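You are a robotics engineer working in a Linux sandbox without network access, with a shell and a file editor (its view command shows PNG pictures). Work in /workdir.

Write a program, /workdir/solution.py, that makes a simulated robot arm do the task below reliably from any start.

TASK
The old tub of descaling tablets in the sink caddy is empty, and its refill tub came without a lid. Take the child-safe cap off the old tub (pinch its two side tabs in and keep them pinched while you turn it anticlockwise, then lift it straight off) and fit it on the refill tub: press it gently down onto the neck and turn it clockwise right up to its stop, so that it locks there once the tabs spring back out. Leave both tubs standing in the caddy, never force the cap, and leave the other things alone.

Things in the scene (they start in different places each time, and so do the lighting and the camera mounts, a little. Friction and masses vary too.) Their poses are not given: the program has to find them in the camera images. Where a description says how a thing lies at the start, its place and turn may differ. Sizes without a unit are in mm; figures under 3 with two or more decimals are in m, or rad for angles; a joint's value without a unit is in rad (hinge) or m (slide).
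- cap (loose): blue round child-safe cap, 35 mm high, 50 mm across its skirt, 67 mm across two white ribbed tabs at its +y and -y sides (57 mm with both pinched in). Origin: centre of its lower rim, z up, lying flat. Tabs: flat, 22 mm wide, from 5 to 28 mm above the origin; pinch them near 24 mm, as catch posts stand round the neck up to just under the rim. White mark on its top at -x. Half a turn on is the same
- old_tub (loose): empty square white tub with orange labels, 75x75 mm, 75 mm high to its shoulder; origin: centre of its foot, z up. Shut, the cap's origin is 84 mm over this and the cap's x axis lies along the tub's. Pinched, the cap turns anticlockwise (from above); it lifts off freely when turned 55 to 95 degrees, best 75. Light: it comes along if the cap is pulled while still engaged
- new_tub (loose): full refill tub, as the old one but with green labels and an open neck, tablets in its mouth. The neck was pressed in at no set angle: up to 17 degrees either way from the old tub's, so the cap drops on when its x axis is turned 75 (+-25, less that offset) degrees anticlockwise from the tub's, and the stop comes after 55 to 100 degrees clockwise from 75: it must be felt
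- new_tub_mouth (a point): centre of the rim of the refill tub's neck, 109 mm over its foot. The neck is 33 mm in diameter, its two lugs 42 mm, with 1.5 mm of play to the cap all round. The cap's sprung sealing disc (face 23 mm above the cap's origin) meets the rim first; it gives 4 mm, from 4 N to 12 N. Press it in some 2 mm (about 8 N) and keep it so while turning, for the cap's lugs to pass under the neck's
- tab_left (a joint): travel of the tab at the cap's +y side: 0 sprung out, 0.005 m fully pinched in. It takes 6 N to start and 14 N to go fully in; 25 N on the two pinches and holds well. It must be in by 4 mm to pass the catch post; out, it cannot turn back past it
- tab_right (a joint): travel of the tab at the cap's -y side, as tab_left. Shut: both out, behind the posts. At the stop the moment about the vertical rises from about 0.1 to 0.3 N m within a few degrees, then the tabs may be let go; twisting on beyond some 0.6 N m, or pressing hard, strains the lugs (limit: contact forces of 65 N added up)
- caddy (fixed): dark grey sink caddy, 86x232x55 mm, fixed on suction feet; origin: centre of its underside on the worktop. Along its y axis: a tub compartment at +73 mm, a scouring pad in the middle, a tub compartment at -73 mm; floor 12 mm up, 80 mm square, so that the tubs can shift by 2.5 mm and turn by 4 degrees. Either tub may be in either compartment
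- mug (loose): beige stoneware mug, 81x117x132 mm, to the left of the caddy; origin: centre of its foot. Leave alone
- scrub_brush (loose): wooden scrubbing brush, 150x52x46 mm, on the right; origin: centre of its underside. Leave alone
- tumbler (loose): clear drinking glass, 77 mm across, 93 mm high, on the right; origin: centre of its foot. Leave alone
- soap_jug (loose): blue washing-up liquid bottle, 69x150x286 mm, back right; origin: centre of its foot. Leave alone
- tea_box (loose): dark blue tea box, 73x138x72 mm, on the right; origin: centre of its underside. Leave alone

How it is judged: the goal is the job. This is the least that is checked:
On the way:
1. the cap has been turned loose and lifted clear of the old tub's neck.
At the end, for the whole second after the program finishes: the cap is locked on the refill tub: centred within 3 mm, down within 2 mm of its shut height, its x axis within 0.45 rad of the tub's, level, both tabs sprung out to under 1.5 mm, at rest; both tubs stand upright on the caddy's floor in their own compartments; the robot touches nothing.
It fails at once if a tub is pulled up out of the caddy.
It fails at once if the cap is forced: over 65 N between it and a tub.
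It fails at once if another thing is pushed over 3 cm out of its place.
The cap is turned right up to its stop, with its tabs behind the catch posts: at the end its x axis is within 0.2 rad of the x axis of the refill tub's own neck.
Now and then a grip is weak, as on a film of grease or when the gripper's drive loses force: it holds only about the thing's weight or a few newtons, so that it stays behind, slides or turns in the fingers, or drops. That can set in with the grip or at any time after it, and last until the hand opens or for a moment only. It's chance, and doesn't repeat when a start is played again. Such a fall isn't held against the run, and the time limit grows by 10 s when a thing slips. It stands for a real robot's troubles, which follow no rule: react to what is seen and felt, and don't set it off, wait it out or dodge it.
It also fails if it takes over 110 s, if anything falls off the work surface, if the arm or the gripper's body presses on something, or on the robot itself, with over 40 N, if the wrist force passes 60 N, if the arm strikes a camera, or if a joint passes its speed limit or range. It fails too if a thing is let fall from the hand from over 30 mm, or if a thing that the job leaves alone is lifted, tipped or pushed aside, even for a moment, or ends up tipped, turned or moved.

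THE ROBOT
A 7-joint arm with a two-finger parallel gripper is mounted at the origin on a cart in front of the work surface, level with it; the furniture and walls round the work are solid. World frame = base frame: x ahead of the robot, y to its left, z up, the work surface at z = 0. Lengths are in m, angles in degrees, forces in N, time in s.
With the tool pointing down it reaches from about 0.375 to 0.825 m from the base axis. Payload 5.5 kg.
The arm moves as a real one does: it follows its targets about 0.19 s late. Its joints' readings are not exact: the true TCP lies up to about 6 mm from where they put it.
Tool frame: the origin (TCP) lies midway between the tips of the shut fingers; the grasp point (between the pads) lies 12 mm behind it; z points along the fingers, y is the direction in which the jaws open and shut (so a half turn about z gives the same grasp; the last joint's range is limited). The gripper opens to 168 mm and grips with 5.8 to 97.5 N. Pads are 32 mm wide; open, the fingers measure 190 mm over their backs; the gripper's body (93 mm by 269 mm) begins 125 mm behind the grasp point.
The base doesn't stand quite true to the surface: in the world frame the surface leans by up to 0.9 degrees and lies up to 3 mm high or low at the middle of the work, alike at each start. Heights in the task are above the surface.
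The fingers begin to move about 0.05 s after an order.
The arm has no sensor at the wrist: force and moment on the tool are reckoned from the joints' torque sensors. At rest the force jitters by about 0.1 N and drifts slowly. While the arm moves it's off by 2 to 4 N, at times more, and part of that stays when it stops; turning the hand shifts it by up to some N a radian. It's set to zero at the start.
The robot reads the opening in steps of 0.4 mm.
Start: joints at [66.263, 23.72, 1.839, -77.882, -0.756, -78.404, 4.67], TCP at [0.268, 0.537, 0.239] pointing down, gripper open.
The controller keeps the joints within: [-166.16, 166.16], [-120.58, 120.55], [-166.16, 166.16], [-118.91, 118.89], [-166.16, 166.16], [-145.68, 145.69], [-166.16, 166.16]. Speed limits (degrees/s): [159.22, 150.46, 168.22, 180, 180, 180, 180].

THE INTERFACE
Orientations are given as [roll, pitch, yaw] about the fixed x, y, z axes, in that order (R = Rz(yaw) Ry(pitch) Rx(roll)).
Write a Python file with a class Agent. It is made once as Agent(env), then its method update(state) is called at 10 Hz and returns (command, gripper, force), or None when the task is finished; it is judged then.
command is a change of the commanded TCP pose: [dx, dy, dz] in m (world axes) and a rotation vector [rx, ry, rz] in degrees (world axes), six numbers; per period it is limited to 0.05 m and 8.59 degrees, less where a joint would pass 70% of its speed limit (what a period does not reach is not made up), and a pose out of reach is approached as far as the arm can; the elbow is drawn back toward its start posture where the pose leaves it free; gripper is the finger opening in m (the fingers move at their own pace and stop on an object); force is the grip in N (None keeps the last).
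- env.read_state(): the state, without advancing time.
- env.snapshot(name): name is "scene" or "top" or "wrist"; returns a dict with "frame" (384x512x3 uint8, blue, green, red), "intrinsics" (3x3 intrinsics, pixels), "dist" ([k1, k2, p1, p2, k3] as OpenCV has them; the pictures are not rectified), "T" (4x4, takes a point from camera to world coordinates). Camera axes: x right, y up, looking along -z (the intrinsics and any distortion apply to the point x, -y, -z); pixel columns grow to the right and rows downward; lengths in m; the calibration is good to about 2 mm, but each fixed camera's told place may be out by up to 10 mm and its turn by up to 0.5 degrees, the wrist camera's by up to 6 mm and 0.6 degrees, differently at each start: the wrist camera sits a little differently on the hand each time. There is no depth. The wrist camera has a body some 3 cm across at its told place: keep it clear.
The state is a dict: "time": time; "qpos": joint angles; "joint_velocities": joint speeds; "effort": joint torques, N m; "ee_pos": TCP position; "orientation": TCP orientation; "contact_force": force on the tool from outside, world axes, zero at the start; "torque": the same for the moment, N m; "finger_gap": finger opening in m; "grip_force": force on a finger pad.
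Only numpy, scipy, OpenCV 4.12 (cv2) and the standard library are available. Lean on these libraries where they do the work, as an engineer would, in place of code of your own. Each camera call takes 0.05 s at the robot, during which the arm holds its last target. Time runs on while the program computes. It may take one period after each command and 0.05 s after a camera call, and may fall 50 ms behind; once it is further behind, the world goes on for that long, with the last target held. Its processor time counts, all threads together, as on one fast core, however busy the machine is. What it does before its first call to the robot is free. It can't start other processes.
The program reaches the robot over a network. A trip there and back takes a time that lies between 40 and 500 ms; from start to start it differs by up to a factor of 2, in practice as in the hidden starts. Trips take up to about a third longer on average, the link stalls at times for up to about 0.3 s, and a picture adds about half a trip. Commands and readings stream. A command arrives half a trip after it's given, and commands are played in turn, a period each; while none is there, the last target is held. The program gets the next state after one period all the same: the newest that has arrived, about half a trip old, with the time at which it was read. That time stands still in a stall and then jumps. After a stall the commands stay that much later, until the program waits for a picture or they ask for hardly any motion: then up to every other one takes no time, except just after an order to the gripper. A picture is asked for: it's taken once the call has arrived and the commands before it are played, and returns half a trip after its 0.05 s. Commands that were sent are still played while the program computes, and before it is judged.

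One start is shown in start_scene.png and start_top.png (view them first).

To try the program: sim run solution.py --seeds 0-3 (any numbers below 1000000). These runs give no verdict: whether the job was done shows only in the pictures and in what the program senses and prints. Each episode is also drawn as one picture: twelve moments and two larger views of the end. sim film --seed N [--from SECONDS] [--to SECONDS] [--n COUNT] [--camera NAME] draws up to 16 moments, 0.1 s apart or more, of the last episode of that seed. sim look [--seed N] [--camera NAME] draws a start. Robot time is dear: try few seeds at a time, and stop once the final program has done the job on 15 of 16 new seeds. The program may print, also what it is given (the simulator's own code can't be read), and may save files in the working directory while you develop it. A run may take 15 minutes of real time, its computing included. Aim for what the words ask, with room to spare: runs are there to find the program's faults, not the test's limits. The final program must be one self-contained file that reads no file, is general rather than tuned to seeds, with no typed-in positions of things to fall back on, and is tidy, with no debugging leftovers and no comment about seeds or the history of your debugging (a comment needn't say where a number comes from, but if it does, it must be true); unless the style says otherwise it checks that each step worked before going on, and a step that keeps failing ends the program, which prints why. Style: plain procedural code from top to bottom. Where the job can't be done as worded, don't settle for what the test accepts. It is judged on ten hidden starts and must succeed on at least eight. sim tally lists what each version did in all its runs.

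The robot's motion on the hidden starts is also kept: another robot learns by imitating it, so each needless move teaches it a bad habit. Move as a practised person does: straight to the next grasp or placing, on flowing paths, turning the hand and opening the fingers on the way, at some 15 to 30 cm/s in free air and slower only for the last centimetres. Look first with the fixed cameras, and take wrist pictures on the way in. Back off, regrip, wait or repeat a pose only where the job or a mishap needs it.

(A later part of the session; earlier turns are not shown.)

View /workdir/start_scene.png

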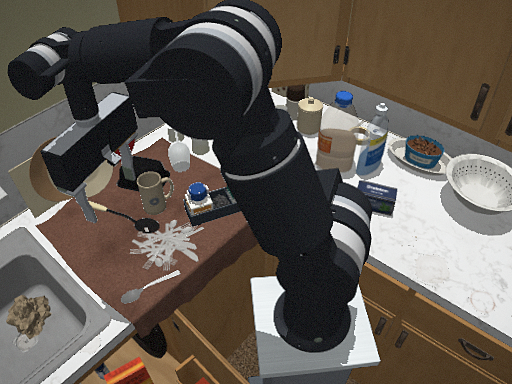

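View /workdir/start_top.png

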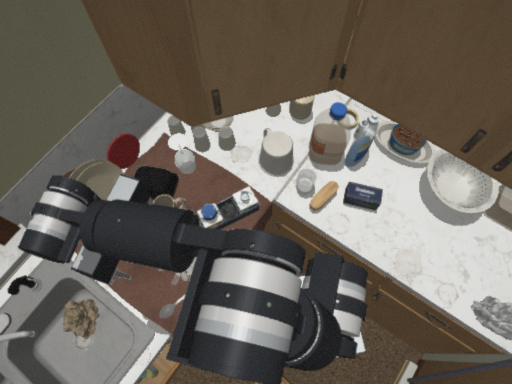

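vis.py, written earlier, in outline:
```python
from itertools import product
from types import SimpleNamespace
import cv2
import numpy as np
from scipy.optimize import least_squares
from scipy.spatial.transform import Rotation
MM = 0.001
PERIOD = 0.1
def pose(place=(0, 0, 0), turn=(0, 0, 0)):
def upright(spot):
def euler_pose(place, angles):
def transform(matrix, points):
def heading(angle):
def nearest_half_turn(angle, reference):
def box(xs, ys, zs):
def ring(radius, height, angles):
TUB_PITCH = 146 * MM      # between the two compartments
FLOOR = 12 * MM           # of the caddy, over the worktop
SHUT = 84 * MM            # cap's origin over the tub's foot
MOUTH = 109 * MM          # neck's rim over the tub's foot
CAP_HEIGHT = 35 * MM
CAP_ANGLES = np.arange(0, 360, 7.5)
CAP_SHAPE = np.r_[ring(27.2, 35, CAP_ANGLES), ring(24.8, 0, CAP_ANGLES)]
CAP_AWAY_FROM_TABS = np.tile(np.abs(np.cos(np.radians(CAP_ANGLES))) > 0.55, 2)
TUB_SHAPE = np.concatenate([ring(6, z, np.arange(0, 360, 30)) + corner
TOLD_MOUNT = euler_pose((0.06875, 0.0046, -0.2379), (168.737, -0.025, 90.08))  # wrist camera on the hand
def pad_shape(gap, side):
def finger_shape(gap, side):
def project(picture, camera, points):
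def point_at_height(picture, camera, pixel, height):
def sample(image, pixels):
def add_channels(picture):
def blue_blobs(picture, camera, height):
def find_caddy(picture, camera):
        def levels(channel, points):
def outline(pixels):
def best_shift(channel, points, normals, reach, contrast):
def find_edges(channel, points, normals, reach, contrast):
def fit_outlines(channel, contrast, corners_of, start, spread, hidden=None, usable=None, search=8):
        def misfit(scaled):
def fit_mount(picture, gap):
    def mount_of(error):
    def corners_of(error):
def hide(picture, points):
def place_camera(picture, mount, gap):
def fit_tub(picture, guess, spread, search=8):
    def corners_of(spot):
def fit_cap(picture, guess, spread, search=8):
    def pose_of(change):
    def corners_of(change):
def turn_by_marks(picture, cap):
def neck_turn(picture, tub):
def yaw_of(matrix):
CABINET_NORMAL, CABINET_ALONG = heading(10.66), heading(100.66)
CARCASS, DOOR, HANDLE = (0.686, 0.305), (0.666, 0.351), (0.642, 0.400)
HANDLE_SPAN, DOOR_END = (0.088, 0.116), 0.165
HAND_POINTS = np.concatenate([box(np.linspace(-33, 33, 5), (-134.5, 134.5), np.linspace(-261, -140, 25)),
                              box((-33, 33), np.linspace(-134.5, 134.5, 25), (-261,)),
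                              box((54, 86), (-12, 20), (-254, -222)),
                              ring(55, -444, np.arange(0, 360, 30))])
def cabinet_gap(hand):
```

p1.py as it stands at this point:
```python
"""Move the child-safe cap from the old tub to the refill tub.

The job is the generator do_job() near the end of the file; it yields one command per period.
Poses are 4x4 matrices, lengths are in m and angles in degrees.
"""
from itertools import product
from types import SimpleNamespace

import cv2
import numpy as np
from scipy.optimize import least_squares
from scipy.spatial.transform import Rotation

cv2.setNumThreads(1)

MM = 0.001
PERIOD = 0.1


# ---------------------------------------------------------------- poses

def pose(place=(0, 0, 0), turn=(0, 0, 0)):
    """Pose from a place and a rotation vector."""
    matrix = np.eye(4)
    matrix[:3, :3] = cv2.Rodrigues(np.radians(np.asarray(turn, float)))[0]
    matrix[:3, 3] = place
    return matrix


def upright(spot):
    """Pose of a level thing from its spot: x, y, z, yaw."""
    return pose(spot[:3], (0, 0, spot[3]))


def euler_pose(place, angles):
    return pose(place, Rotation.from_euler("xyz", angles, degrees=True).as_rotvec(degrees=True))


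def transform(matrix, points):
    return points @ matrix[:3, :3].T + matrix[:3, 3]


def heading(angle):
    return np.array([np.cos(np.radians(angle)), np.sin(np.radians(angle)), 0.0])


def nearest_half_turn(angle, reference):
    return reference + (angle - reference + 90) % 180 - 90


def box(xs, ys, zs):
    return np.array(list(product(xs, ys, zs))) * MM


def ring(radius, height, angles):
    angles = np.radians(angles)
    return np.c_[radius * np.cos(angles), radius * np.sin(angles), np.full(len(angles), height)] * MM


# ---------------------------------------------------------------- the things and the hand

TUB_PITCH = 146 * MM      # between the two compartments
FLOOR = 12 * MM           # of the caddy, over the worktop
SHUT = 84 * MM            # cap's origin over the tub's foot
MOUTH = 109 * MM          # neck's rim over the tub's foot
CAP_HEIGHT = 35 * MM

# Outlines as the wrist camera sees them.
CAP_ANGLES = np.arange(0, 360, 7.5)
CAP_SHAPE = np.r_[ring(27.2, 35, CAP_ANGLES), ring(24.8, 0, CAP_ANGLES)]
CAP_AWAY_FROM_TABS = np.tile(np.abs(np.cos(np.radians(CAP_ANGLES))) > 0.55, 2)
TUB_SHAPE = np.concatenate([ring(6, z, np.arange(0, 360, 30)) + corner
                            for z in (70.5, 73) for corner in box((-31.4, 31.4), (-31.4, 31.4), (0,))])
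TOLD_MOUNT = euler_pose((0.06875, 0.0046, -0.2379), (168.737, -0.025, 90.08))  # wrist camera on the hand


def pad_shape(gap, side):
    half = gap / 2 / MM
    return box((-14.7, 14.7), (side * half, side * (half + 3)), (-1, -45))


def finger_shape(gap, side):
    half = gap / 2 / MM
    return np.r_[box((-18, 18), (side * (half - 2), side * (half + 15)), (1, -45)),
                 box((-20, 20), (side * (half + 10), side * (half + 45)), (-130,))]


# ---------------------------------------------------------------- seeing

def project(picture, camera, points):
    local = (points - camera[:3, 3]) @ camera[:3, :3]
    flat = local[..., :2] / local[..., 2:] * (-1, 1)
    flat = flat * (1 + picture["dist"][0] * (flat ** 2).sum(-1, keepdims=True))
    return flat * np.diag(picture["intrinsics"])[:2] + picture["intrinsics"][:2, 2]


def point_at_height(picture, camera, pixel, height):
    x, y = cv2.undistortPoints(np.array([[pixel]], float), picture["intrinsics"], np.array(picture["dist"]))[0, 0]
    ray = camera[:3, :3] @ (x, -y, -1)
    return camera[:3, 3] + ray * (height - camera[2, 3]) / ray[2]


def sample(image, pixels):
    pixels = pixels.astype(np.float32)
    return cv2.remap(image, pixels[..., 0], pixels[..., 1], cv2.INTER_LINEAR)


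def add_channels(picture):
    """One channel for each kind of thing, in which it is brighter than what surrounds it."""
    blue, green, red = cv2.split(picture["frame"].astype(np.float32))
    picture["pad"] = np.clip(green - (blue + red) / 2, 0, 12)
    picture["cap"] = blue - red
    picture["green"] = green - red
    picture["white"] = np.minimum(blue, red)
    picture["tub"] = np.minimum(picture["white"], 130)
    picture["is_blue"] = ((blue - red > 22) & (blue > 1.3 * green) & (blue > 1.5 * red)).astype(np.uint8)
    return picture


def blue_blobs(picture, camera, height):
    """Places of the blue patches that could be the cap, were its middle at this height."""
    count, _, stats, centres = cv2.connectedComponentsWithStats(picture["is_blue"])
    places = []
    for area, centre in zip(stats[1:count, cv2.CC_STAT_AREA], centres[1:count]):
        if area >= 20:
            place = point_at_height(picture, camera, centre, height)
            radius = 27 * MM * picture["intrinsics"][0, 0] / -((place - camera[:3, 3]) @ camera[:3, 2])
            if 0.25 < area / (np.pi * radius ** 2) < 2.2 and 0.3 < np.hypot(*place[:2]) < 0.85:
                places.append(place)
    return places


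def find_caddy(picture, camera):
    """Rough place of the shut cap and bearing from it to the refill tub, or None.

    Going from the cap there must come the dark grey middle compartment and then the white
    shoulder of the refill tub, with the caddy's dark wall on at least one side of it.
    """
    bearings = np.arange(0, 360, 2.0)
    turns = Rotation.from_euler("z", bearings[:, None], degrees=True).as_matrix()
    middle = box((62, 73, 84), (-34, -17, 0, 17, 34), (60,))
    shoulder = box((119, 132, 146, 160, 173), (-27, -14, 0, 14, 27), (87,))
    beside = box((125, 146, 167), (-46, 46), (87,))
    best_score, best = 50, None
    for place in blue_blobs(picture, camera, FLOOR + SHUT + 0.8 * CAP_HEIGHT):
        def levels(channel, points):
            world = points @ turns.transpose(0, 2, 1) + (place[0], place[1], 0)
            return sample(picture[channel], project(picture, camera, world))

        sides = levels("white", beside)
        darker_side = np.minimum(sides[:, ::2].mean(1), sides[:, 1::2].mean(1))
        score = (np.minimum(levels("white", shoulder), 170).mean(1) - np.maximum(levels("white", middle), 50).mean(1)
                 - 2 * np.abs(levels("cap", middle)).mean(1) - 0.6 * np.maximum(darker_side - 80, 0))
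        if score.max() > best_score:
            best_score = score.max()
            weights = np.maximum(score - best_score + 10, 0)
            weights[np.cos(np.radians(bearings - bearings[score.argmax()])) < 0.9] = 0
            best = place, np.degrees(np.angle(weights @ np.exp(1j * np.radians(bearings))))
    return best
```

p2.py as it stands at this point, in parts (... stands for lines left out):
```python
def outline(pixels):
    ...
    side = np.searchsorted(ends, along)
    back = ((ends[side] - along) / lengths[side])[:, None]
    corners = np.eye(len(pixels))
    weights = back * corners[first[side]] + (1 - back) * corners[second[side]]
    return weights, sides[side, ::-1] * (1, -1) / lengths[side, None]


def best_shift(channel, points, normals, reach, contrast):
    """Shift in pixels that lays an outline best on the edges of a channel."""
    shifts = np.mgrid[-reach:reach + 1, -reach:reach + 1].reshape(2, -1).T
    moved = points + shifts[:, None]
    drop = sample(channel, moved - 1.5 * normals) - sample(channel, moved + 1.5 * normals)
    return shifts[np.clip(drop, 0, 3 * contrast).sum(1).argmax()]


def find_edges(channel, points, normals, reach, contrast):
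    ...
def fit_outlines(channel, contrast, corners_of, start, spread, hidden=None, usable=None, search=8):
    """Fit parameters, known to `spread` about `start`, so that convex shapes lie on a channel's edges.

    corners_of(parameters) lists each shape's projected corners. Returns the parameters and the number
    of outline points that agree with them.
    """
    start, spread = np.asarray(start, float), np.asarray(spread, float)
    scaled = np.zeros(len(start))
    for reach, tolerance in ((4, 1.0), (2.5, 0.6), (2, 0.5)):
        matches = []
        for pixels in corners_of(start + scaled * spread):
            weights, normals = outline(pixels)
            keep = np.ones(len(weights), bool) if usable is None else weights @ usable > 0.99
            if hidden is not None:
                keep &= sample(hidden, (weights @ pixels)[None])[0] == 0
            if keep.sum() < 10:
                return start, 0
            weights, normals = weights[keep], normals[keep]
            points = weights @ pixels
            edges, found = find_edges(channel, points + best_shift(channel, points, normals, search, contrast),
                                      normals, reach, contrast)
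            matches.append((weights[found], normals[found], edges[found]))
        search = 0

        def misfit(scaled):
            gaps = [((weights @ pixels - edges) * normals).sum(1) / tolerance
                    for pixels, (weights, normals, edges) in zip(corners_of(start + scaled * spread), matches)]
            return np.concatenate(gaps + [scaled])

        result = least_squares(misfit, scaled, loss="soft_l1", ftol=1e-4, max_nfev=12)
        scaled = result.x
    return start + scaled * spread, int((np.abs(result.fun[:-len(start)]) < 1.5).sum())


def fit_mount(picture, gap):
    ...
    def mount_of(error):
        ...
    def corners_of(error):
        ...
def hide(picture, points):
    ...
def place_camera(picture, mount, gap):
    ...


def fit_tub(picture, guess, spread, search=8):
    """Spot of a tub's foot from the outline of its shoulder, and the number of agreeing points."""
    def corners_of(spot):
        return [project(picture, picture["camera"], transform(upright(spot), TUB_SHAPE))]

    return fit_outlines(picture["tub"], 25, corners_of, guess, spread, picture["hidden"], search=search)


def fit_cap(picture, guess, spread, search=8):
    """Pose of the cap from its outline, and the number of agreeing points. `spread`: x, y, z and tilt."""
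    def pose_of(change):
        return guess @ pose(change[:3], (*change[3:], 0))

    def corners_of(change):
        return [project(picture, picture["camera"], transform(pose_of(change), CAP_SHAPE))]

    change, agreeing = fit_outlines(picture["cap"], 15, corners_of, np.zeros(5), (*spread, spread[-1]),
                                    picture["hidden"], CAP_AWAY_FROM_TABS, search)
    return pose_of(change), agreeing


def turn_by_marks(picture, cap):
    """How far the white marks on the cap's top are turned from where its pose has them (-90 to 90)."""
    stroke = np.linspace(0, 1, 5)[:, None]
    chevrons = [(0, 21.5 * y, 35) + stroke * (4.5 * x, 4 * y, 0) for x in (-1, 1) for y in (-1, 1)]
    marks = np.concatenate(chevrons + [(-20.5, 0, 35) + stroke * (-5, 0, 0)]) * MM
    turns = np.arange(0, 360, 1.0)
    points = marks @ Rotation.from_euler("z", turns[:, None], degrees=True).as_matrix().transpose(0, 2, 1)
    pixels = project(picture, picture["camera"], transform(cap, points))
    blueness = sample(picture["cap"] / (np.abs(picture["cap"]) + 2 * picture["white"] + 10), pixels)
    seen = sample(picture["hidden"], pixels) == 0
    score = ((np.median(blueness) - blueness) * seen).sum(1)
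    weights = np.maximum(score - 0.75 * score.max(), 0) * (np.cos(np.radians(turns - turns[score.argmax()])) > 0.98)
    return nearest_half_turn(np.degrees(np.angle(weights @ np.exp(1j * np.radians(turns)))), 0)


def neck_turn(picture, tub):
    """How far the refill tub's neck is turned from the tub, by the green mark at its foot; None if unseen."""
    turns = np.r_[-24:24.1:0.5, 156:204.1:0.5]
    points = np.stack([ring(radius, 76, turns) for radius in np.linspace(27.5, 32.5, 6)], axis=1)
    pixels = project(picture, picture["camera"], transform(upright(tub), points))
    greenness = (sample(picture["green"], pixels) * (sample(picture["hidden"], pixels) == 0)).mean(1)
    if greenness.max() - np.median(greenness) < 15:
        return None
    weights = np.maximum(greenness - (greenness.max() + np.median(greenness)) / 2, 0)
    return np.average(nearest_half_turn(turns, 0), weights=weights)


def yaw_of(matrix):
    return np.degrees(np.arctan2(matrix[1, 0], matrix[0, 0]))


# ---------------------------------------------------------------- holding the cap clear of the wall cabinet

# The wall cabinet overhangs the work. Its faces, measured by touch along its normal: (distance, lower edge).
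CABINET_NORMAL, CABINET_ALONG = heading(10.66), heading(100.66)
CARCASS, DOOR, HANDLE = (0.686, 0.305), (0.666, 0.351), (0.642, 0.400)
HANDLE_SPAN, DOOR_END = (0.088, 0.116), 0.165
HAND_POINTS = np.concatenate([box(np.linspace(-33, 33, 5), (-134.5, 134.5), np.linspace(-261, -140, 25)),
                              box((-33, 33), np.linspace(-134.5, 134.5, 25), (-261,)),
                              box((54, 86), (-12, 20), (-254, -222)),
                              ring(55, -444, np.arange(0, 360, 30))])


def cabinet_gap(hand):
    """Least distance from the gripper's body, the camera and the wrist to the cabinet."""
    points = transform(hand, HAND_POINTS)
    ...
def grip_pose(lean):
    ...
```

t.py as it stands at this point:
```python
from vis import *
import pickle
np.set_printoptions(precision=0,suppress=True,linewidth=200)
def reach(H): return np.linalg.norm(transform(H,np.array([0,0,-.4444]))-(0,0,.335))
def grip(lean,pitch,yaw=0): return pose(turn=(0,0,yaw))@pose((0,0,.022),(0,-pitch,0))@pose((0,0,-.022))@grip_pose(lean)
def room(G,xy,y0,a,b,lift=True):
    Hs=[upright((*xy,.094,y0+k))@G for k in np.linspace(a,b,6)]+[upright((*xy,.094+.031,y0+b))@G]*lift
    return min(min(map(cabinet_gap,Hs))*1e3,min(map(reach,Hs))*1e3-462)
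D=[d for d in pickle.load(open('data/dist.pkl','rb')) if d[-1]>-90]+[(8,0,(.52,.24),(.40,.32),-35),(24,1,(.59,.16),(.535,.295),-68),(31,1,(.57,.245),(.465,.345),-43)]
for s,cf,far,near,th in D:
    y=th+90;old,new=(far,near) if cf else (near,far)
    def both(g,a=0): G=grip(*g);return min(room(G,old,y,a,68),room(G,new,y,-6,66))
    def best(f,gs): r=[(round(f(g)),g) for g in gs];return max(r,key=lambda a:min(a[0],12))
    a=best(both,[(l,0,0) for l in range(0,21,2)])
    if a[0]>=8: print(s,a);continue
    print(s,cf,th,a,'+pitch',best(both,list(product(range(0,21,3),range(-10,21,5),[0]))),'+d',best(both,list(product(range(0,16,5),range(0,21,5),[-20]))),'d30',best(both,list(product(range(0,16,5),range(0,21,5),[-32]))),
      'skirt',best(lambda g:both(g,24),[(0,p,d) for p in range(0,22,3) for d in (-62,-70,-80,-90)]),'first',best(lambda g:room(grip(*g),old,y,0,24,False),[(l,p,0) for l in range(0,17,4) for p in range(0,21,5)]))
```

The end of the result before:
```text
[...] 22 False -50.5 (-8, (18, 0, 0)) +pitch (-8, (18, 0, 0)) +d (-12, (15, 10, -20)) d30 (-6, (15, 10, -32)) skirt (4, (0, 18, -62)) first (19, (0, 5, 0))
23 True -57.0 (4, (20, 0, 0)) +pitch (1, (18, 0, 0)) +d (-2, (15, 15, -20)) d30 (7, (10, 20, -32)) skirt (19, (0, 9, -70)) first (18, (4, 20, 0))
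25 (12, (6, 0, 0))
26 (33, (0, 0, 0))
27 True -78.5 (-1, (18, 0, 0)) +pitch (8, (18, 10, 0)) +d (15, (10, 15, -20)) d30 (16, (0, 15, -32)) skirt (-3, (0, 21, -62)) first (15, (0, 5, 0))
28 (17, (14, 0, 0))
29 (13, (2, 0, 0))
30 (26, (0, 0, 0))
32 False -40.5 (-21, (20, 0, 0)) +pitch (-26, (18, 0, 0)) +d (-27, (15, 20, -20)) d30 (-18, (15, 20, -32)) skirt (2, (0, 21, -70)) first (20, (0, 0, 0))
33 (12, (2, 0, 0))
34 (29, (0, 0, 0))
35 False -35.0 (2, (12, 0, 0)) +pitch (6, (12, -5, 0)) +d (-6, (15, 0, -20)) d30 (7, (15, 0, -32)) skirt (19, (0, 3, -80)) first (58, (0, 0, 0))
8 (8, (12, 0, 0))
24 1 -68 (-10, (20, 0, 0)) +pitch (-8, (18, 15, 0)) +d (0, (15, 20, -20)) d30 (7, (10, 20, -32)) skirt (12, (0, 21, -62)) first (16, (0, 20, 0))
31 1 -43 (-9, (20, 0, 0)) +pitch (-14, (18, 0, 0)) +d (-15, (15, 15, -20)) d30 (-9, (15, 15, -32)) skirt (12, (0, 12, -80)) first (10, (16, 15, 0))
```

```bash
cd /workdir; python3 - <<'E'
s=open('p1.py').read()
s=s.replace("from itertools import product","from itertools import groupby, product")
s=s.replace('''PERIOD = 0.1
''','''PERIOD = 0.1


class Mishap(Exception):
    """A step went wrong, and the cap is lying somewhere: let go, look, and go on from there."""


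class Failure(Exception):
    """The job cannot go on."""
''')
s=s.replace('''def transform(matrix''','''def yaw_of(matrix):
    return np.degrees(np.arctan2(matrix[1, 0], matrix[0, 0]))


def tilt_of(matrix):
    return np.degrees(np.arccos(min(matrix[2, 2], 1)))


def turn_between(start, end):
    """Rotation vector, in world axes, that takes one pose's orientation to another's."""
    return Rotation.from_matrix(end[:3, :3] @ start[:3, :3].T).as_rotvec(degrees=True)


def transform(matrix''')
s=s.replace("CAP_AWAY_FROM_TABS = np.tile(np.abs(np.cos(np.radians(CAP_ANGLES))) > 0.55, 2)","CAP_AWAY_FROM_TABS = np.concatenate([np.abs(np.cos(np.radians(CAP_ANGLES))) > least for least in (0.3, 0.55)])\nCAP_WITH_TABS = np.r_[CAP_SHAPE * (1.08, 1.08, 1), box((-15, 15), (-31, 31), (0, 30))]")
s=s.replace('''    picture["pad"] = np.clip(green - (blue + red) / 2, 0, 12)
    picture["cap"] = blue - red
''','''    picture["pad"] = np.clip(green - (blue + red) / 2, 0, 12)
    picture["cap"] = blue - red
''')
a=s.index("def find_caddy")
s=s[:a]+'''def find_refill_bearing(picture, camera, cap_place):
    """How well a caddy fits the picture with the shut cap at this place, and the bearing to the refill tub.

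    Going from the cap there must come the dark grey middle compartment and then the white
    shoulder of the refill tub, with the caddy's dark wall on at least one side of it.
    """
    bearings = np.arange(0, 360, 2.0)

    def levels(channel, points):
        world = spun(points, bearings) + (cap_place[0], cap_place[1], 0)
        return sample(picture[channel], project(picture, camera, world))

    middle = box((62, 73, 84), (-34, -17, 0, 17, 34), (60,))
    shoulder = box((119, 132, 146, 160, 173), (-27, -14, 0, 14, 27), (87,))
    darker_side = np.minimum(*(levels("white", box((125, 146, 167), (y,), (87,))).mean(1) for y in (-46, 46)))
    score = (np.minimum(levels("white", shoulder), 170).mean(1) - np.maximum(levels("white", middle), 50).mean(1)
             - 2 * np.abs(levels("cap", middle)).mean(1) - 0.6 * np.maximum(darker_side - 80, 0))
    return score.max(), peak_angle(bearings, score, score.max() - 10)


def find_caddy(picture, camera):
    """Rough place of the shut cap and bearing from it to the refill tub, or None."""
    found = [(*find_refill_bearing(picture, camera, place), place) for place in blue_blobs(picture, camera, CAP_MIDDLE)]
    score, bearing, place = max(found, key=lambda entry: entry[0], default=(0, None, None))
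    return (place, bearing) if score > 50 else None


def find_caddy_by_label(picture, camera):
    """As find_caddy, for a slanting view that may hide the refill tub: the cap is the blue over an orange label."""
    blue, green, red = cv2.split(picture["frame"].astype(np.float32))
    orange = ((red > 1.15 * green) & (green > 1.5 * blue) & (red > 2.2 * blue) & (red > 70)).astype(np.float32)
    for place in blue_blobs(picture, camera, CAP_MIDDLE):
        labels = np.stack([ring(40, z, CAP_ANGLES) for z in range(58, 82, 4)]) + (place[0], place[1], 0)
        if sample(orange, project(picture, camera, labels)).mean() > 0.04:
            return place, find_refill_bearing(picture, camera, place)[1]
    return None
'''
s=s.replace("CAP_HEIGHT = 35 * MM\n","CAP_MIDDLE = FLOOR + SHUT + 28 * MM  # height of the middle of what is seen of the shut cap\n")
s=s.replace('''def box(''','''def spun(points, angles):
    """The points turned about z by each of the angles."""
    return points @ Rotation.from_euler("z", angles[:, None], degrees=True).as_matrix().transpose(0, 2, 1)


def peak_angle(angles, score, level):
    """Middle of the part of a score's highest peak that stands over a level."""
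    weights = np.maximum(score - level, 0) * (np.cos(np.radians(angles - angles[score.argmax()])) > 0.95)
    return np.degrees(np.angle(weights @ np.exp(1j * np.radians(angles))))


def box(''')
open('p1.py','w').write(s)

s=open('p2.py').read()
s=s[:s.index("def yaw_of(matrix)")].rstrip()+"\n"
s=s.replace('''def best_shift(channel, points, normals, reach, contrast):''','''def best_shift(channel, points, normals, reach):''').replace("np.clip(drop, 0, 3 * contrast).sum(1)","np.maximum(drop, 0).sum(1)")
s=s.replace('''    scaled = np.zeros(len(start))
''','''    scaled = np.zeros(len(start))
    flattened = np.clip(channel, 0, 4 * contrast)  # takes out the edges of shadows on the thing itself
''').replace('''            edges, found = find_edges(channel, points + best_shift(channel, points, normals, search, contrast),
                                      normals, reach, contrast)
''','''            points += best_shift(flattened, points, normals, search)
            edges, found = find_edges(channel, points, normals, reach, contrast)
''').replace('picture["tub"], 25,','picture["tub"], 30,').replace('picture["cap"], 15,','picture["cap"], 12,')
s=s.replace('''    points = marks @ Rotation.from_euler("z", turns[:, None], degrees=True).as_matrix().transpose(0, 2, 1)
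    pixels = project(picture, picture["camera"], transform(cap, points))''','''    pixels = project(picture, picture["camera"], transform(cap, spun(marks, turns)))''')
s=s.replace('''    weights = np.maximum(score - 0.75 * score.max(), 0) * (np.cos(np.radians(turns - turns[score.argmax()])) > 0.98)
    return nearest_half_turn(np.degrees(np.angle(weights @ np.exp(1j * np.radians(turns)))), 0)''','''    return nearest_half_turn(peak_angle(turns, score, 0.75 * score.max()), 0)''')
s=s.replace('''    weights = np.maximum(greenness - (greenness.max() + np.median(greenness)) / 2, 0)
    return np.average(nearest_half_turn(turns, 0), weights=weights)''','''    return nearest_half_turn(peak_angle(turns, greenness, (greenness.max() + np.median(greenness)) / 2), 0)''')
s=s.replace('''    return pose_of(change), agreeing


def turn_by_marks''','''    cap = pose_of(change)
    return cap @ pose(turn=(0, 0, turn_by_marks(picture, cap))), agreeing


def turn_by_marks''').replace('"""Pose of the cap from its outline, and','"""Pose of the cap from its outline and marks, and')
open('p2.py','w').write(s)
E
cat > p3.py <<'E'


# ---------------------------------------------------------------- choosing grips

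# A wall cabinet overhangs the work, lower than the top of the gripper's body. It is fixed furniture,
# measured by touch and camera: for each part, its face's distance along the normal and its lower edge.
CABINET_NORMAL, CABINET_ALONG = heading(10.66), heading(100.66)
CARCASS, DOOR, HANDLE = (0.686, 0.305), (0.666, 0.351), (0.642, 0.400)
HANDLE_SPAN, DOOR_END = (0.088, 0.116), 0.165   # along the face

SHOULDER, WRIST = np.array([0, 0, 0.335]), np.array([0, 0, -0.444])  # of the arm: in the world, in the hand
LEAST_STRETCH = 0.452                                                # between the two, the elbow folded up
HAND_POINTS = np.concatenate([box((-33, -11, 11, 33), (-134.5, 134.5), np.linspace(-261, -140, 25)),  # body
                              box((-33, 33), np.linspace(-120, 120, 17), (-261,)),
                              box((54, 86), (-12, 20), (-254, -222)),                                 # camera
                              ring(55, -444, np.arange(0, 360, 30))])                                 # wrist

OPEN_GAP, SHUT_GAP = 90 * MM, 40 * MM
GRIP_FORCE = 25
PAST_POSTS = 20           # turn from shut at which the tabs have passed the catch posts
LIFTS_OFF = 68            # turn from shut at which the cap is lifted
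UNDER_LUGS = 30           # turn from the stop at which the neck's lugs hold the cap down
CARRY = MOUTH - SHUT + 7 * MM  # over the shut height


def room_for(hands):
    """Room left at hand poses: the lesser of the distance to the cabinet and what the elbow can still fold."""
    turns, places = hands[..., :3, :3], hands[..., :3, 3]
    depth, along, height = ((axis @ turns) @ HAND_POINTS.T + (places @ axis)[..., None]
                            for axis in (CABINET_NORMAL, CABINET_ALONG, np.array([0, 0, 1.0])))
    carcass, door, handle = (np.maximum(face - depth, edge - height) for face, edge in (CARCASS, DOOR, HANDLE))
    door = np.maximum(door, along - DOOR_END)
    handle = np.maximum(handle, np.maximum(HANDLE_SPAN[0] - along, along - HANDLE_SPAN[1]))
    stretch = np.linalg.norm(places + turns @ WRIST - SHOULDER, axis=-1)
    return np.minimum(np.minimum(np.minimum(carcass, door), handle).min(-1), stretch - LEAST_STRETCH)


def make_grip(jaws=0, lean=0, pitch=0):
    """A way to hold the cap: the hand's pose in the cap's frame and the finger gap to expect.

    jaws: turn of the jaws from the tabs; at 0 they pinch the tabs, else they hold the skirt.
    pitch: tilt of the hand about the line of the jaws, away from the camera's side.
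    lean: tilt toward the cap's +y side. One pad then bears on its tab's upper edge, and the
    other's tip low on its tab, so that the two are still opposite each other.
    """
    sin, cos = np.sin(np.radians(lean)), np.cos(np.radians(lean))
    low_tip = np.interp(lean, (0, 12, 20), (12, 8, 4.5)) + 0.1 * pitch * (lean > 0)
    low_contact = max(low_tip, 5)
    fingers, across = np.array([0, -sin, -cos]), np.array([0, -cos, sin])
    place = -fingers * (28.5 * sin + low_tip * cos) + across * sin * (28 + low_contact) / 2
    pivot = pose((0, 0, -8 * MM))
    hand = (pose(turn=(0, 0, jaws)) @ pose(place * MM, (180 - lean, 0, 0))
            @ pivot @ pose(turn=(0, pitch, 0)) @ np.linalg.inv(pivot))
    gap = 50 if jaws else 56.6 * cos + (28 - low_contact) * sin
    return SimpleNamespace(hand=hand, gap=gap * MM, pinches=jaws == 0, name=(jaws, lean, pitch),
                           awkwardness=(lean / 10) ** 2 + (pitch / 15) ** 2 + lean * pitch / 30)


GRIPS = ([make_grip(lean=lean) for lean in (0, 3, 6, 9, 12, 14, 16, 18, 20)]
         + [make_grip(pitch=pitch) for pitch in (8, 15, 21, 27)]
         + [make_grip(lean=lean, pitch=pitch) for lean, pitch in product((8, 12, 15), (10, 16))]
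         + [make_grip(jaws, pitch=pitch) for jaws, pitch in product((-63, -71, -80, -90, -103, -117),
                                                                    (0, 5, 9, 13, 17, 21, 26))])


def on_neck(tub, turn, rise=0.0):
    """Spot of the cap on a tub's neck, turned from the neck's x axis and raised from the shut height."""
    return tub + (0, 0, SHUT + rise, turn)


def seat_on(tub, cap, highest):
    """Turn of the cap from a tub's neck if it sits on that neck no higher than so, else None."""
    offset = cap[:3, 3] - on_neck(tub, 0)[:3]
    if np.hypot(*offset[:2]) > 7 * MM or offset[2] > highest or tilt_of(cap) > 10:
        return None
    return nearest_half_turn(yaw_of(cap) - tub[3], 45)


def legs_to_go(scene):
    """What is left to do with the cap. The grip may change between legs, where the cap stays put by itself."""
    def turning(action, tub, start, end, skirt_cost):
        spots = [on_neck(tub, turn) for turn in np.linspace(start, end, 5)]
        return SimpleNamespace(action=action, poses=[upright(spot) for spot in spots], end=spots[-1], skirt_cost=skirt_cost)

    legs = []
    on_old, on_new = seat_on(scene.old, scene.cap, 6 * MM), seat_on(scene.new, scene.cap, 6 * MM)
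    if on_new is None or not -30 < on_new < 105:
        if on_old is not None and -30 < on_old < PAST_POSTS:
            legs.append(turning("open", scene.old, on_old, PAST_POSTS, np.inf))
        if on_old is not None and abs(on_old - LIFTS_OFF - 5) > 10:
            legs.append(turning("open", scene.old, max(on_old, PAST_POSTS), LIFTS_OFF, 30))
        start = upright(legs[-1].end) if legs else scene.cap
        on_new = scene.drop_on
        lifted = np.r_[start[:2, 3], on_neck(scene.old, 0, CARRY)[2], yaw_of(start)]
        over_neck = on_neck(scene.new, on_new, CARRY)
        poses = [start, *map(upright, np.linspace(lifted, over_neck, 5)), upright(on_neck(scene.new, on_new))]
        legs.append(SimpleNamespace(action="carry", poses=poses, skirt_cost=2))
    if on_new > UNDER_LUGS + 5:
        legs.append(turning("close", scene.new, on_new, UNDER_LUGS, 1))
    legs.append(turning("close", scene.new, min(on_new, UNDER_LUGS), -scene.neck_doubt - 4, 1))
    return legs


def choose_grips(legs):
    """Give each leg a grip: pinching the tabs, with few regrips, little tilt and room to spare."""
    hands = np.array([grip.hand for grip in GRIPS])
    regrip_cost = 12 * (1 - np.eye(len(GRIPS)))
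    total, chosen = np.zeros(len(GRIPS)), [[] for _ in GRIPS]
    for leg in legs:
        leg.room = room_for(np.array(leg.poses)[:, None] @ hands).min(0)
        cost = 50 * np.exp(np.minimum(-leg.room / (3 * MM), 20))
        cost += [grip.awkwardness / 4 + (0 if grip.pinches else leg.skirt_cost) for grip in GRIPS]
        before = (total + regrip_cost).argmin(1)
        total = (total + regrip_cost).min(1) + cost
        chosen = [chosen[last] + [index] for index, last in enumerate(before)]
    for leg, index in zip(legs, chosen[total.argmin()]):
        leg.grip, leg.room = GRIPS[index], leg.room[index]
    return legs
E
cat > p4.py <<'E'


# ---------------------------------------------------------------- moving

def hand_now(arm):
    return euler_pose(arm.state["ee_pos"], arm.state["orientation"])


def cap_now(arm):
    """Pose of the held cap by the arm's newest reading."""
    return hand_now(arm) @ np.linalg.inv(arm.hand_in_cap)


def push(arm):
    return arm.state["contact_force"][2]


def twist(arm):
    """Moment on the hand about its own axis, which runs through the cap; anticlockwise from above."""
    return -arm.state["torque"] @ hand_now(arm)[:3, 2]


def step(arm, hand):
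    """One period: send the hand's next target."""
    change = np.r_[hand[:3, 3] - arm.target[:3, 3], turn_between(arm.target, hand)]
    arm.target = hand
    yield change, arm.gap, GRIP_FORCE


def step_cap(arm, spot):
    arm.spot = np.asarray(spot, float)
    yield from step(arm, upright(arm.spot) @ arm.hand_in_cap)


def wait(arm, seconds, until=lambda: False):
    """Hold still for a time or until a condition holds; returns whether it does."""
    for _ in range(round(seconds / PERIOD)):
        if until():
            break
        yield from step(arm, arm.target)
    return until()


def ease(share):
    return (1 - np.cos(np.pi * np.clip(share, 0, 1))) / 2


def eased_shares(seconds):
    count = max(2, int(np.ceil(seconds / PERIOD)))
    return ease(np.arange(1, count + 1) / count)


def glide(arm, goal, via=None, speed=0.2):
    """Move the empty hand on a curve drawn toward `via`, leaning from the cabinet on the way if it must."""
    start, end = arm.target[:3, 3], goal[:3, 3]
    via = (start + end) / 2 if via is None else via
    turn = turn_between(arm.target, goal)
    length = (np.linalg.norm(via - start) + np.linalg.norm(end - via) + np.linalg.norm(end - start)) / 2
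    shares = eased_shares(max(length / speed, np.linalg.norm(turn) / 55) + 0.3)

    def path_leaning(lean):
        path = np.array([pose(turn=-CABINET_ALONG * lean * np.sin(np.pi * u)) @ pose(turn=turn * u) @ arm.target
                         for u in shares])
        path[:, :3, 3] = [(1 - u) ** 2 * start + 2 * u * (1 - u) * via + u ** 2 * end for u in shares]
        return path

    enough = min(room_for(np.array([arm.target, goal])).min() - MM, 12 * MM)
    for hand in max(map(path_leaning, (0, 2, 4, 6, 9, 12, -3, -6)), key=lambda path: min(room_for(path).min(), enough)):
        yield from step(arm, hand)


def grip_changed(arm):
    return abs(arm.state["finger_gap"] - arm.held_gap) > 1.3 * MM or arm.state["grip_force"] < 0.5 * GRIP_FORCE


def check_grip(arm):
    if grip_changed(arm):
        raise Mishap("the grip on the cap gave way")


def check_not_dropped(arm):
    if arm.state["finger_gap"] < 47 * MM:
        raise Mishap("the cap slipped out of the fingers")


# ---------------------------------------------------------------- looking

def wrist_picture(arm, calibrate=False):
    """A wrist picture once the hand has come to rest; with open fingers it can show the camera's mount anew."""
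    yield from wait(arm, 0.2)
    picture = add_channels(arm.env.snapshot("wrist"))
    arm.state = arm.env.read_state()
    if calibrate:
        mount = fit_mount(picture, arm.state["finger_gap"])
        if mount is None:
            raise Mishap("the finger pads were not made out in the wrist picture")
        arm.mount = mount
    place_camera(picture, arm.mount, arm.state["finger_gap"])
    return picture


def viewpoint(hand):
    """A hand pose a little over and behind another, from which the camera sees what is under that one."""
    choices = np.array([pose((0, 0, 58 * MM) - CABINET_NORMAL * away) @ hand @ pose((-back, 0, 0))
                        for away in np.arange(0, 0.13, 0.01) for back in (40 * MM, 20 * MM, 0)])
    return choices[np.minimum(room_for(choices), 14 * MM).argmax()]


def rough_scene(place, bearing):
    """The things' spots from the cap's place and the bearing to the refill tub.

    The yaw of the refill tub's spot is that of its neck, known to within neck_doubt.
    """
    old = np.array([place[0], place[1], FLOOR - 3 * MM, nearest_half_turn(bearing + 90, 40)])
    return SimpleNamespace(cap=upright(on_neck(old, 0)), old=old, new=old + (*TUB_PITCH * heading(bearing), 0),
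                           new_body_yaw=old[3], neck_doubt=19, drop_on=75)


def measure_neck(picture, scene, tub):
    """Note the refill tub's spot, and its neck's turn if the mark shows."""
    neck = scene.new[3] - scene.new_body_yaw
    seen = neck_turn(picture, tub)
    if seen is not None:
        neck, scene.neck_doubt, scene.drop_on = seen, 2, 66
    scene.new, scene.new_body_yaw = tub + (0, 0, 0, neck), tub[3]


def find_things(arm):
    """Find the caddy with a fixed camera, then measure the cap and the refill tub on the way in."""
    picture = add_channels(arm.env.snapshot("top"))
    found = find_caddy(picture, picture["T"])
    if found is None:
        picture = add_channels(arm.env.snapshot("scene"))
        found = find_caddy_by_label(picture, picture["T"])
    if found is None:
        raise Failure("the fixed cameras do not show the cap")

    arm.gap = OPEN_GAP
    for attempt in range(3):
        scene = rough_scene(*found)
        grip = choose_grips(legs_to_go(scene))[0].grip
        view = viewpoint(pose((0, 0, 0.02 * attempt)) @ scene.cap @ grip.hand)
        via = 0.35 * arm.target[:3, 3] + 0.65 * view[:3, 3]
        via[2] = max(arm.target[2, 3], view[2, 3])
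        yield from glide(arm, view, via)
        try:
            picture = yield from wrist_picture(arm, calibrate=True)
        except Mishap as mishap:
            print(mishap)
            continue
        found = find_caddy(picture, picture["camera"]) or found
        scene = rough_scene(*found)
        cap, cap_points = fit_cap(picture, scene.cap, (0.01, 0.01, 0.003, 0.01))
        tub, tub_points = fit_tub(picture, scene.new, (0.01, 0.01, 0.003, 5))
        pitch = np.linalg.norm(tub[:2] - cap[:2, 3])
        if cap_points > 25 and tub_points > 50 and abs(pitch - TUB_PITCH) < 9 * MM and abs(yaw_of(cap) - tub[3]) < 15:
            scene.cap, scene.old = cap, np.r_[cap[:3, 3] - (0, 0, SHUT), yaw_of(cap)]
            measure_neck(picture, scene, tub)
            return scene
        print("the cap and the refill tub were not made out in the wrist picture")
    raise Failure("the wrist camera does not show the cap and the refill tub clearly")


def look_again(arm, scene):
    """Back off with open fingers and find the cap again."""
    arm.gap = OPEN_GAP
    yield from wait(arm, 0.3)
    yield from glide(arm, viewpoint(arm.target), transform(arm.target, np.array([0, 0, -35 * MM])), speed=0.15)
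    picture = yield from wrist_picture(arm)
    last = upright(arm.spot)
    fits = []
    for place in blue_blobs(picture, picture["camera"], CAP_MIDDLE):
        guess = upright((place[0], place[1], scene.new[2] + SHUT, yaw_of(last)))
        cap = fit_cap(picture, guess, (0.01, 0.01, 0.01, 0.01))[0]
        fits.append(fit_cap(picture, cap, (0.005, 0.005, 0.005, 1), search=2))
    cap, agreeing = max(fits, key=lambda fit: fit[1], default=(None, 0))
    if agreeing < 25:
        raise Failure("the cap is not to be seen")
    scene.cap = cap


# ---------------------------------------------------------------- the steps

def take_hold(arm, cap, grip, from_above):
    """Bring the open fingers round the cap, from above or from another grip on it, and close them."""
    goal = cap @ grip.hand
    if from_above:
        yield from glide(arm, goal, transform(goal, np.array([0, 0, -35 * MM])), speed=0.12)
    else:
        arm.gap = OPEN_GAP
        yield from wait(arm, 0.3)
        yield from glide(arm, goal, (arm.target[:3, 3] + goal[:3, 3]) / 2 + (0, 0, 8 * MM))
    arm.spot, arm.hand_in_cap = np.r_[cap[:3, 3], yaw_of(cap)], grip.hand
    yield from wait(arm, 0.3)

    arm.gap = SHUT_GAP
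    yield from wait(arm, 1.5, lambda: arm.state["finger_gap"] < OPEN_GAP - 5 * MM)
    arm.free_push = arm.recent[-2]["contact_force"][2]
    if not (yield from wait(arm, 1.0, lambda: min(state["grip_force"] for state in arm.recent[-2:]) > 0.75 * GRIP_FORCE)):
        raise Mishap("the fingers closed without a firm grip")
    arm.held_gap = arm.state["finger_gap"]
    if abs(arm.held_gap - grip.gap) > (1.5 if grip.pinches else 4) * MM:
        raise Mishap(f"the fingers stopped {arm.held_gap / MM:.1f} mm apart, not {grip.gap / MM:.1f} mm")


def turn_cap(arm, yaw, rate):
    """Turn the held cap about its axis, as long as the grip holds and the cap goes along easily."""
    start, slack = arm.spot, twist(arm)
    for share in eased_shares(abs(yaw - start[3]) / rate + 0.2):
        yield from step_cap(arm, start + (0, 0, 0, share * (yaw - start[3])))
        check_grip(arm)
        if abs(twist(arm) - slack) > 1.0:
            raise Mishap("the cap does not turn easily")


def open_cap(arm, yaw, grip):
    """Turn the cap anticlockwise on the old tub, and make sure that it has come along."""
    yield from turn_cap(arm, yaw, 40)
    yield from wait(arm, 1.5, lambda: yaw_of(cap_now(arm)) > yaw - 8 or grip_changed(arm))
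    check_grip(arm)
    if not grip.pinches:  # the round skirt can turn in the fingers without the gap changing
        picture = yield from wrist_picture(arm)
        cap = fit_cap(picture, picture["hand"] @ np.linalg.inv(arm.hand_in_cap), (2 * MM, 2 * MM, 2 * MM, 1), search=3)[0]
        if abs(yaw_of(cap) - yaw) > 6:
            raise Mishap("the cap turned in the fingers")


def carry_cap(arm, goal):
    """Lift the cap straight up and, as it comes clear, take it across."""
    start = arm.spot
    rise = np.array([0, 0, max(goal[2] - start[2], CARRY if goal[2] - start[2] > 0.02 else 0), 0])
    across = goal - start - rise
    rise_time = 0.6 + rise[2] / 0.08
    across_time = 0.5 + max(np.linalg.norm(across[:3]) / 0.18, abs(across[3]) / 50)
    for time in np.arange(PERIOD, rise_time + across_time - 0.1, PERIOD):
        yield from step_cap(arm, start + rise * ease(time / rise_time) + across * ease((time - rise_time + 0.2) / across_time))
        check_not_dropped(arm)


def line_up(arm, scene):
    """See the held cap and the refill tub in one picture, so that the errors of arm and camera cancel."""
    picture = yield from wrist_picture(arm)
    check_not_dropped(arm)
    expected = picture["hand"] @ np.linalg.inv(arm.hand_in_cap)
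    cap, agreeing = fit_cap(picture, expected, (2 * MM, 2 * MM, 2 * MM, 1.5), search=5)
    if agreeing < 15:
        raise Failure("the cap was not made out in the fingers")
    arm.hand_in_cap = np.linalg.inv(upright((*cap[:3, 3], yaw_of(cap)))) @ pose(
        cap[:3, 3]) @ pose(turn=turn_between(expected, upright((0, 0, 0, yaw_of(expected))))) @ pose(-cap[:3, 3]) @ picture["hand"]
    arm.spot = np.r_[(arm.target @ np.linalg.inv(arm.hand_in_cap))[:3, 3], yaw_of(arm.target @ np.linalg.inv(arm.hand_in_cap))]

    hide(picture, transform(cap, CAP_WITH_TABS))
    tub, agreeing = fit_tub(picture, np.r_[scene.new[:3], scene.new_body_yaw], (3 * MM, 3 * MM, 0.5 * MM, 1), search=4)
    if agreeing >= 15:
        scene.new[:2] = tub[:2]
    print("lineup", agreeing, (tub[:2] - cap[:2, 3]) * 1e3, (np.linalg.inv(expected) @ cap)[:3, 3] * 1e3)


def lower_cap(arm, tub, turn):
    """Lower the cap over a neck until the sealing disc is pressed in; returns False if it catches on the way.

    The arm is stiff and its readings come late, so the target is never led more than a few mm below the last reading.
    """
    start, entry = arm.spot, on_neck(tub, turn, MOUTH - SHUT + 3 * MM)
    for share in eased_shares(0.5 + abs(entry[3] - start[3]) / 40):
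        yield from step_cap(arm, start + share * (entry - start))
    shut = tub[2] + SHUT
    pushes = []
    while arm.spot[2] > shut - 7 * MM:
        check_not_dropped(arm)
        height = cap_now(arm)[2, 3]
        pushes.append(push(arm))
        if height > shut + 7 * MM:
            arm.free_push = np.median(pushes[-15:])
        if height < shut + 7 * MM and pushes[-1] - arm.free_push > 3:
            yield from step_cap(arm, (*arm.spot[:2], height - 3 * MM, arm.spot[3]))
            return True
        if height < entry[2] and pushes[-1] - arm.free_push > 10:
            return False
        yield from step_cap(arm, arm.spot - (0, 0, np.clip(arm.spot[2] - height + 4.2 * MM, 0.1 * MM, 0.6 * MM), 0))
    raise Mishap("the sealing disc was not felt")


def put_cap_on(arm, scene):
    """Take the loose cap to the refill tub and set it down on the neck."""
    for _ in range(3):
        yield from carry_cap(arm, on_neck(scene.new, scene.drop_on, CARRY))
        yield from line_up(arm, scene)
        if (yield from lower_cap(arm, scene.new, scene.drop_on)):
            return
        print("the cap caught on the neck")
    raise Failure("the cap keeps catching on the refill tub's neck")


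def press_cap(arm):
    """Press the sealing disc in until it pushes back with about 8 N."""
    for _ in range(4):
        pressed = yield from wait(arm, 0.9, lambda: push(arm) - arm.free_push > 6.5 or grip_changed(arm))
        check_grip(arm)
        if pressed:
            return
        yield from step_cap(arm, arm.spot - (0, 0, 1.2 * MM, 0))
    raise Mishap("the cap cannot be pressed down")


def feel_for_stop(arm, scene):
    """Creep on clockwise until the moment rises."""
    first, last = scene.new[3] + scene.neck_doubt, scene.new[3] - scene.neck_doubt - 9
    twists = []
    while yaw_of(cap_now(arm)) > last:
        check_grip(arm)
        yaw = yaw_of(cap_now(arm))
        if yaw < first + 3:
            twists.append(twist(arm))
            rise = twists[-1] - min(twists[-12:])
            if rise > 0.16 and yaw < first:
                print("stop", yaw - scene.new[3], rise)
                return
        rate = 2.3 if arm.spot[3] < scene.new[3] - 2 or scene.neck_doubt > 5 else 4
        yield from step_cap(arm, arm.spot - (0, 0, 0, rate * PERIOD))
    raise Mishap("the stop was not felt")


def release_tabs(arm):
    """Ease the fingers open, and feel both tabs follow them all the way out."""
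    arm.gap = arm.held_gap + 8 * MM
    yield from wait(arm, 2.0, lambda: min(state["finger_gap"] for state in arm.recent[-2:]) > arm.gap - 0.8 * MM)
    print("tabs", arm.state["finger_gap"], arm.state["grip_force"], [round(-s["torque"] @ hand_now(arm)[:3, 2], 2) for s in arm.recent[-22:]])
    if arm.state["grip_force"] < 2.5:
        raise Mishap("the tabs did not spring out")


def move_cap(arm, scene):
    """Take the cap from wherever it is to the refill tub's stop."""
    legs = choose_grips(legs_to_go(scene))
    print("plan", [(leg.action, leg.grip.name, round(leg.room * 1e3)) for leg in legs])
    if min(leg.room for leg in legs) < 0:
        raise Failure("the wall cabinet leaves the hand no room to turn the cap")
    held = None
    for (action, grip), group in groupby(legs, lambda leg: (leg.action, leg.grip)):
        group = list(group)
        if grip is not held:
            yield from take_hold(arm, scene.cap if held is None else upright(arm.spot), grip, from_above=held is None)
            held = grip
        if action == "open":
            yield from open_cap(arm, group[-1].end[3], grip)
        elif action == "carry":
            yield from put_cap_on(arm, scene)
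        else:
            if arm.spot[3] - scene.new[3] > UNDER_LUGS + 5:
                yield from press_cap(arm)
            at_end = group[-1] is legs[-1]
            yaw = scene.new[3] + (scene.neck_doubt + 3 if at_end else UNDER_LUGS)
            yield from turn_cap(arm, min(yaw, arm.spot[3]), 32)
    yield from feel_for_stop(arm, scene)
    if held.pinches:
        yield from release_tabs(arm)


def do_job(arm):
    try:
        scene = yield from find_things(arm)
        for _ in range(5):
            try:
                yield from move_cap(arm, scene)
                stop_felt = True
            except Mishap as mishap:
                print(f"{arm.state['time']:.1f} s: {mishap}")
                stop_felt = False
            yield from look_again(arm, scene)
            turn = seat_on(scene.new, scene.cap, 6 * MM)
            print("end", turn, (scene.cap[:3, 3] - on_neck(scene.new, 0)[:3]) * 1e3)
            if stop_felt and turn is not None and abs(turn + 3) < scene.neck_doubt + 6:
                print("done: the cap is locked on the refill tub")
                return
        raise Failure("the cap was not locked on in five tries")
    except Failure as failure:
        print(f"stopped: {failure}")


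class Agent:
    def __init__(self, env):
        state = env.read_state()
        self.arm = SimpleNamespace(env=env, state=state, recent=[state], gap=state["finger_gap"], mount=TOLD_MOUNT,
                                   target=euler_pose(state["ee_pos"], state["orientation"]))
        self.job = do_job(self.arm)

    def update(self, state):
        self.arm.state = state
        self.arm.recent = self.arm.recent[-30:] + [state]
        return next(self.job, None)
E
cat > devtail.py <<'E'


import pickle, os, time as _time
np.set_printoptions(precision=1,suppress=True,linewidth=200)
_Agent=Agent
class _Env:
    def __init__(s,env): s.env=env; s.pics=[]
    def read_state(s): return s.env.read_state()
    def snapshot(s,n):
        p=s.env.snapshot(n);st=s.env.read_state();q=dict(p);q.update(tag='%s %.1f'%(n,st['time']),gap=st['finger_gap'],name=n);s.pics.append(q);return p
class Agent(_Agent):
    def __init__(s,env):
        s.e=_Env(env);s.log=[];s.n=0
        while os.path.exists('runs/%d.pkl'%s.n):s.n+=1
        s.f=open('runs/%d.pkl'%s.n,'wb');s.k=0;print('log',s.n);super().__init__(s.e)
    def update(s,st):
        c=super().update(st);a=s.arm
        pickle.dump((s.e.pics[s.k:],(st,getattr(a,'spot',np.zeros(4)).copy(),getattr(a,'hand_in_cap',np.eye(4)),a.target,a.gap)),s.f);s.f.flush();s.k=len(s.e.pics)
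        return c
E
mkdir -p runs; cat > mk.sh <<'E'
cat p1.py p2.py p3.py p4.py > vis.py; cat vis.py devtail.py > dev.py
E
sh mk.sh; cat > t.py <<'E'
from vis import *
import pickle,time
D=[d for d in pickle.load(open('data/dist.pkl','rb')) if d[-1]>-90]+[(8,0,(.52,.24),(.40,.32),-35),(24,1,(.59,.16),(.535,.295),-68),(31,1,(.57,.245),(.465,.345),-43)]
for s,cf,far,near,th in D:
    old=np.array(far if cf else near)+(-.004,.008);sc=rough_scene(old,th+180*cf);sc.neck_doubt=2;sc.drop_on=66
    t=time.process_time();L=choose_grips(legs_to_go(sc));t=time.process_time()-t
    print(s,int(cf),round(th),' '.join('%s%s:%d'%(l.action[:2],l.grip.name,l.room*1e3) for l in L).replace(', ',','),round(t*1e3))
d=pickle.load(open('probe_0.pkl','rb'))
for s in range(36):
    q=dict(d['scene']);q['frame']=cv2.imread('looks/scene_%d.png'%s);add_channels(q);r=find_caddy_by_label(q,q['T']);print(s,r and (r[0][:2].round(2).tolist(),round(r[1])),end='; ')
print(make_grip(0,0,20).hand.round(3))
E
python3 t.py
```

```text
0 1 -56 op(0,20,0):14 op(0,20,0):6 ca(0,20,0):6 cl(0,20,0):22 cl(0,20,0):57 34
1 1 -32 op(0,20,0):19 op(0,20,0):18 ca(-90,0,5):21 cl(-90,0,5):69 cl(-90,0,5):77 33
2 1 -69 op(0,15,16):29 op(0,15,16):7 ca(-63,0,17):29 cl(-63,0,17):63 cl(-63,0,17):17 35
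3 1 -56 op(0,12,16):16 op(-71,0,13):18 ca(-71,0,13):15 cl(-71,0,13):59 cl(-71,0,13):31 43
4 1 -64 op(0,14,0):41 op(0,14,0):21 ca(0,14,0):18 cl(0,14,0):49 cl(0,14,0):56 53
5 0 -45 op(0,3,0):39 op(0,3,0):29 ca(0,3,0):25 cl(0,3,0):27 cl(0,3,0):31 58
6 0 -81 op(0,15,10):50 op(0,15,10):21 ca(0,15,10):9 cl(0,15,10):23 cl(0,15,10):30 45
7 1 -44 op(0,18,0):15 op(0,18,0):15 ca(-103,0,9):29 cl(-103,0,9):64 cl(-103,0,9):73 45
9 0 -42 op(0,6,0):45 op(0,6,0):27 ca(0,6,0):8 cl(0,6,0):20 cl(0,6,0):20 46
10 1 -78 op(0,9,0):39 op(0,9,0):34 ca(0,9,0):20 cl(0,9,0):39 cl(0,9,0):48 45
11 0 -54 op(0,14,0):85 op(0,14,0):45 ca(0,14,0):15 cl(0,14,0):16 cl(0,14,0):17 43
12 1 -42 op(0,9,0):26 op(0,9,0):24 ca(0,9,0):16 cl(0,9,0):16 cl(0,9,0):38 44
13 1 -54 op(0,12,0):28 op(0,12,0):22 ca(0,12,0):21 cl(0,12,0):40 cl(0,12,0):80 45
14 0 -50 op(0,12,0):23 op(0,12,0):17 ca(-63,0,26):7 cl(-63,0,26):17 cl(-63,0,26):6 41
15 0 -70 op(0,3,0):77 op(0,3,0):61 ca(0,3,0):17 cl(0,3,0):26 cl(0,3,0):53 48
16 1 -50 op(0,12,0):27 op(0,12,0):24 ca(0,12,0):20 cl(0,12,0):33 cl(0,12,0):71 42
17 0 -57 op(0,6,0):21 op(0,6,0):22 ca(-63,0,17):29 cl(-63,0,17):37 cl(-63,0,17):15 51
18 0 -39 op(0,16,0):73 op(0,16,0):13 ca(0,16,0):7 cl(0,16,0):9 cl(0,16,0):8 44
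19 0 -66 op(0,9,0):76 op(0,9,0):69 ca(0,9,0):16 cl(0,9,0):15 cl(0,9,0):25 52
20 0 -78 op(0,9,0):60 op(0,9,0):45 ca(0,9,0):21 cl(0,9,0):24 cl(0,9,0):39 51
21 0 -52 op(0,3,0):67 op(0,3,0):54 ca(0,3,0):22 cl(0,3,0):26 cl(0,3,0):34 58
22 0 -50 op(0,6,0):20 op(0,6,0):20 ca(-63,0,17):16 cl(-63,0,17):23 cl(-63,0,17):13 44
23 1 -57 op(0,20,0):12 op(0,20,0):9 ca(0,20,0):7 cl(0,20,0):66 cl(0,20,0):69 44
25 1 -49 op(0,6,0):35 op(0,6,0):20 ca(0,6,0):13 cl(0,6,0):38 cl(0,6,0):54 40
26 0 -58 op(0,0,0):69 op(0,0,0):69 ca(0,0,0):34 cl(0,0,0):34 cl(0,0,0):56 43
27 1 -78 op(0,15,16):30 op(0,15,16):8 ca(0,15,16):7 cl(0,15,16):21 cl(0,15,16):47 40
28 1 -50 op(0,14,0):25 op(0,14,0):22 ca(0,14,0):18 cl(0,14,0):36 cl(0,14,0):83 51
29 1 -47 op(0,3,0):29 op(0,3,0):26 ca(0,3,0):19 cl(0,3,0):51 cl(0,3,0):60 44
30 0 -61 op(0,0,0):37 op(0,0,0):37 ca(0,0,0):35 cl(0,0,0):35 cl(0,0,0):35 45
32 0 -40 op(0,3,0):32 op(0,3,0):27 ca(-71,0,21):5 cl(-71,0,21):13 cl(-71,0,21):10 40
33 1 -48 op(0,3,0):30 op(0,3,0):26 ca(0,3,0):18 cl(0,3,0):56 cl(0,3,0):65 50
34 0 -54 op(0,0,0):66 op(0,0,0):66 ca(0,0,0):31 cl(0,0,0):34 cl(0,0,0):41 56
35 0 -35 op(0,12,0):54 op(0,12,0):16 ca(0,12,0):9 cl(0,12,0):9 cl(0,12,0):9 54
8 0 -35 op(0,12,0):58 op(0,12,0):19 ca(0,12,0):12 cl(0,12,0):10 cl(0,12,0):10 53
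24 1 -68 op(0,0,21):27 op(-63,0,21):30 ca(-63,0,21):33 cl(-63,0,21):40 cl(-63,0,21):12 55
31 1 -43 op(0,15,16):10 op(-80,0,13):22 ca(-80,0,13):16 cl(-80,0,13):70 cl(-80,0,13):65 51
0 None; 1 None; 2 ([0.53, -0.54], -7); 3 ([0.49, -0.57], 53); 4 None; 5 ([0.31, 0.23], 145); 6 ([0.53, -0.56], 56); 7 None; 8 ([0.36, 0.31], 166); 9 ([0.41, 0.25], -61); 10 None; 11 ([0.49, -0.57], 47); 12 ([0.55, -0.56], 55); 13 None; 14 ([0.44, 0.34], -44); 15 ([0.5, -0.54], 56); 16 ([0.51, -0.56], 52); 17 ([0.45, 0.26], -77); 18 ([0.38, 0.3], 163); 19 ([0.48, -0.57], 53); 20 ([0.43, 0.28], -59); 21 ([0.49, -0.57], 51); 22 ([0.45, 0.24], -76); 23 ([0.54, 0.24], 114); 24 None; 25 None; 26 ([0.54, -0.54], 57); 27 None; 28 None; 29 None; 30 ([0.38, 0.27], 151); 31 None; 32 ([0.42, 0.35], -36); 33 None; 34 ([0.32, 0.27], 158); 35 ([0.39, 0.31], 163); [[ 0.94   0.     0.342  0.003]
 [ 0.    -1.    -0.     0.   ]
 [ 0.342  0.    -0.94   0.012]
 [ 0.     0.     0.     1.   ]]
```

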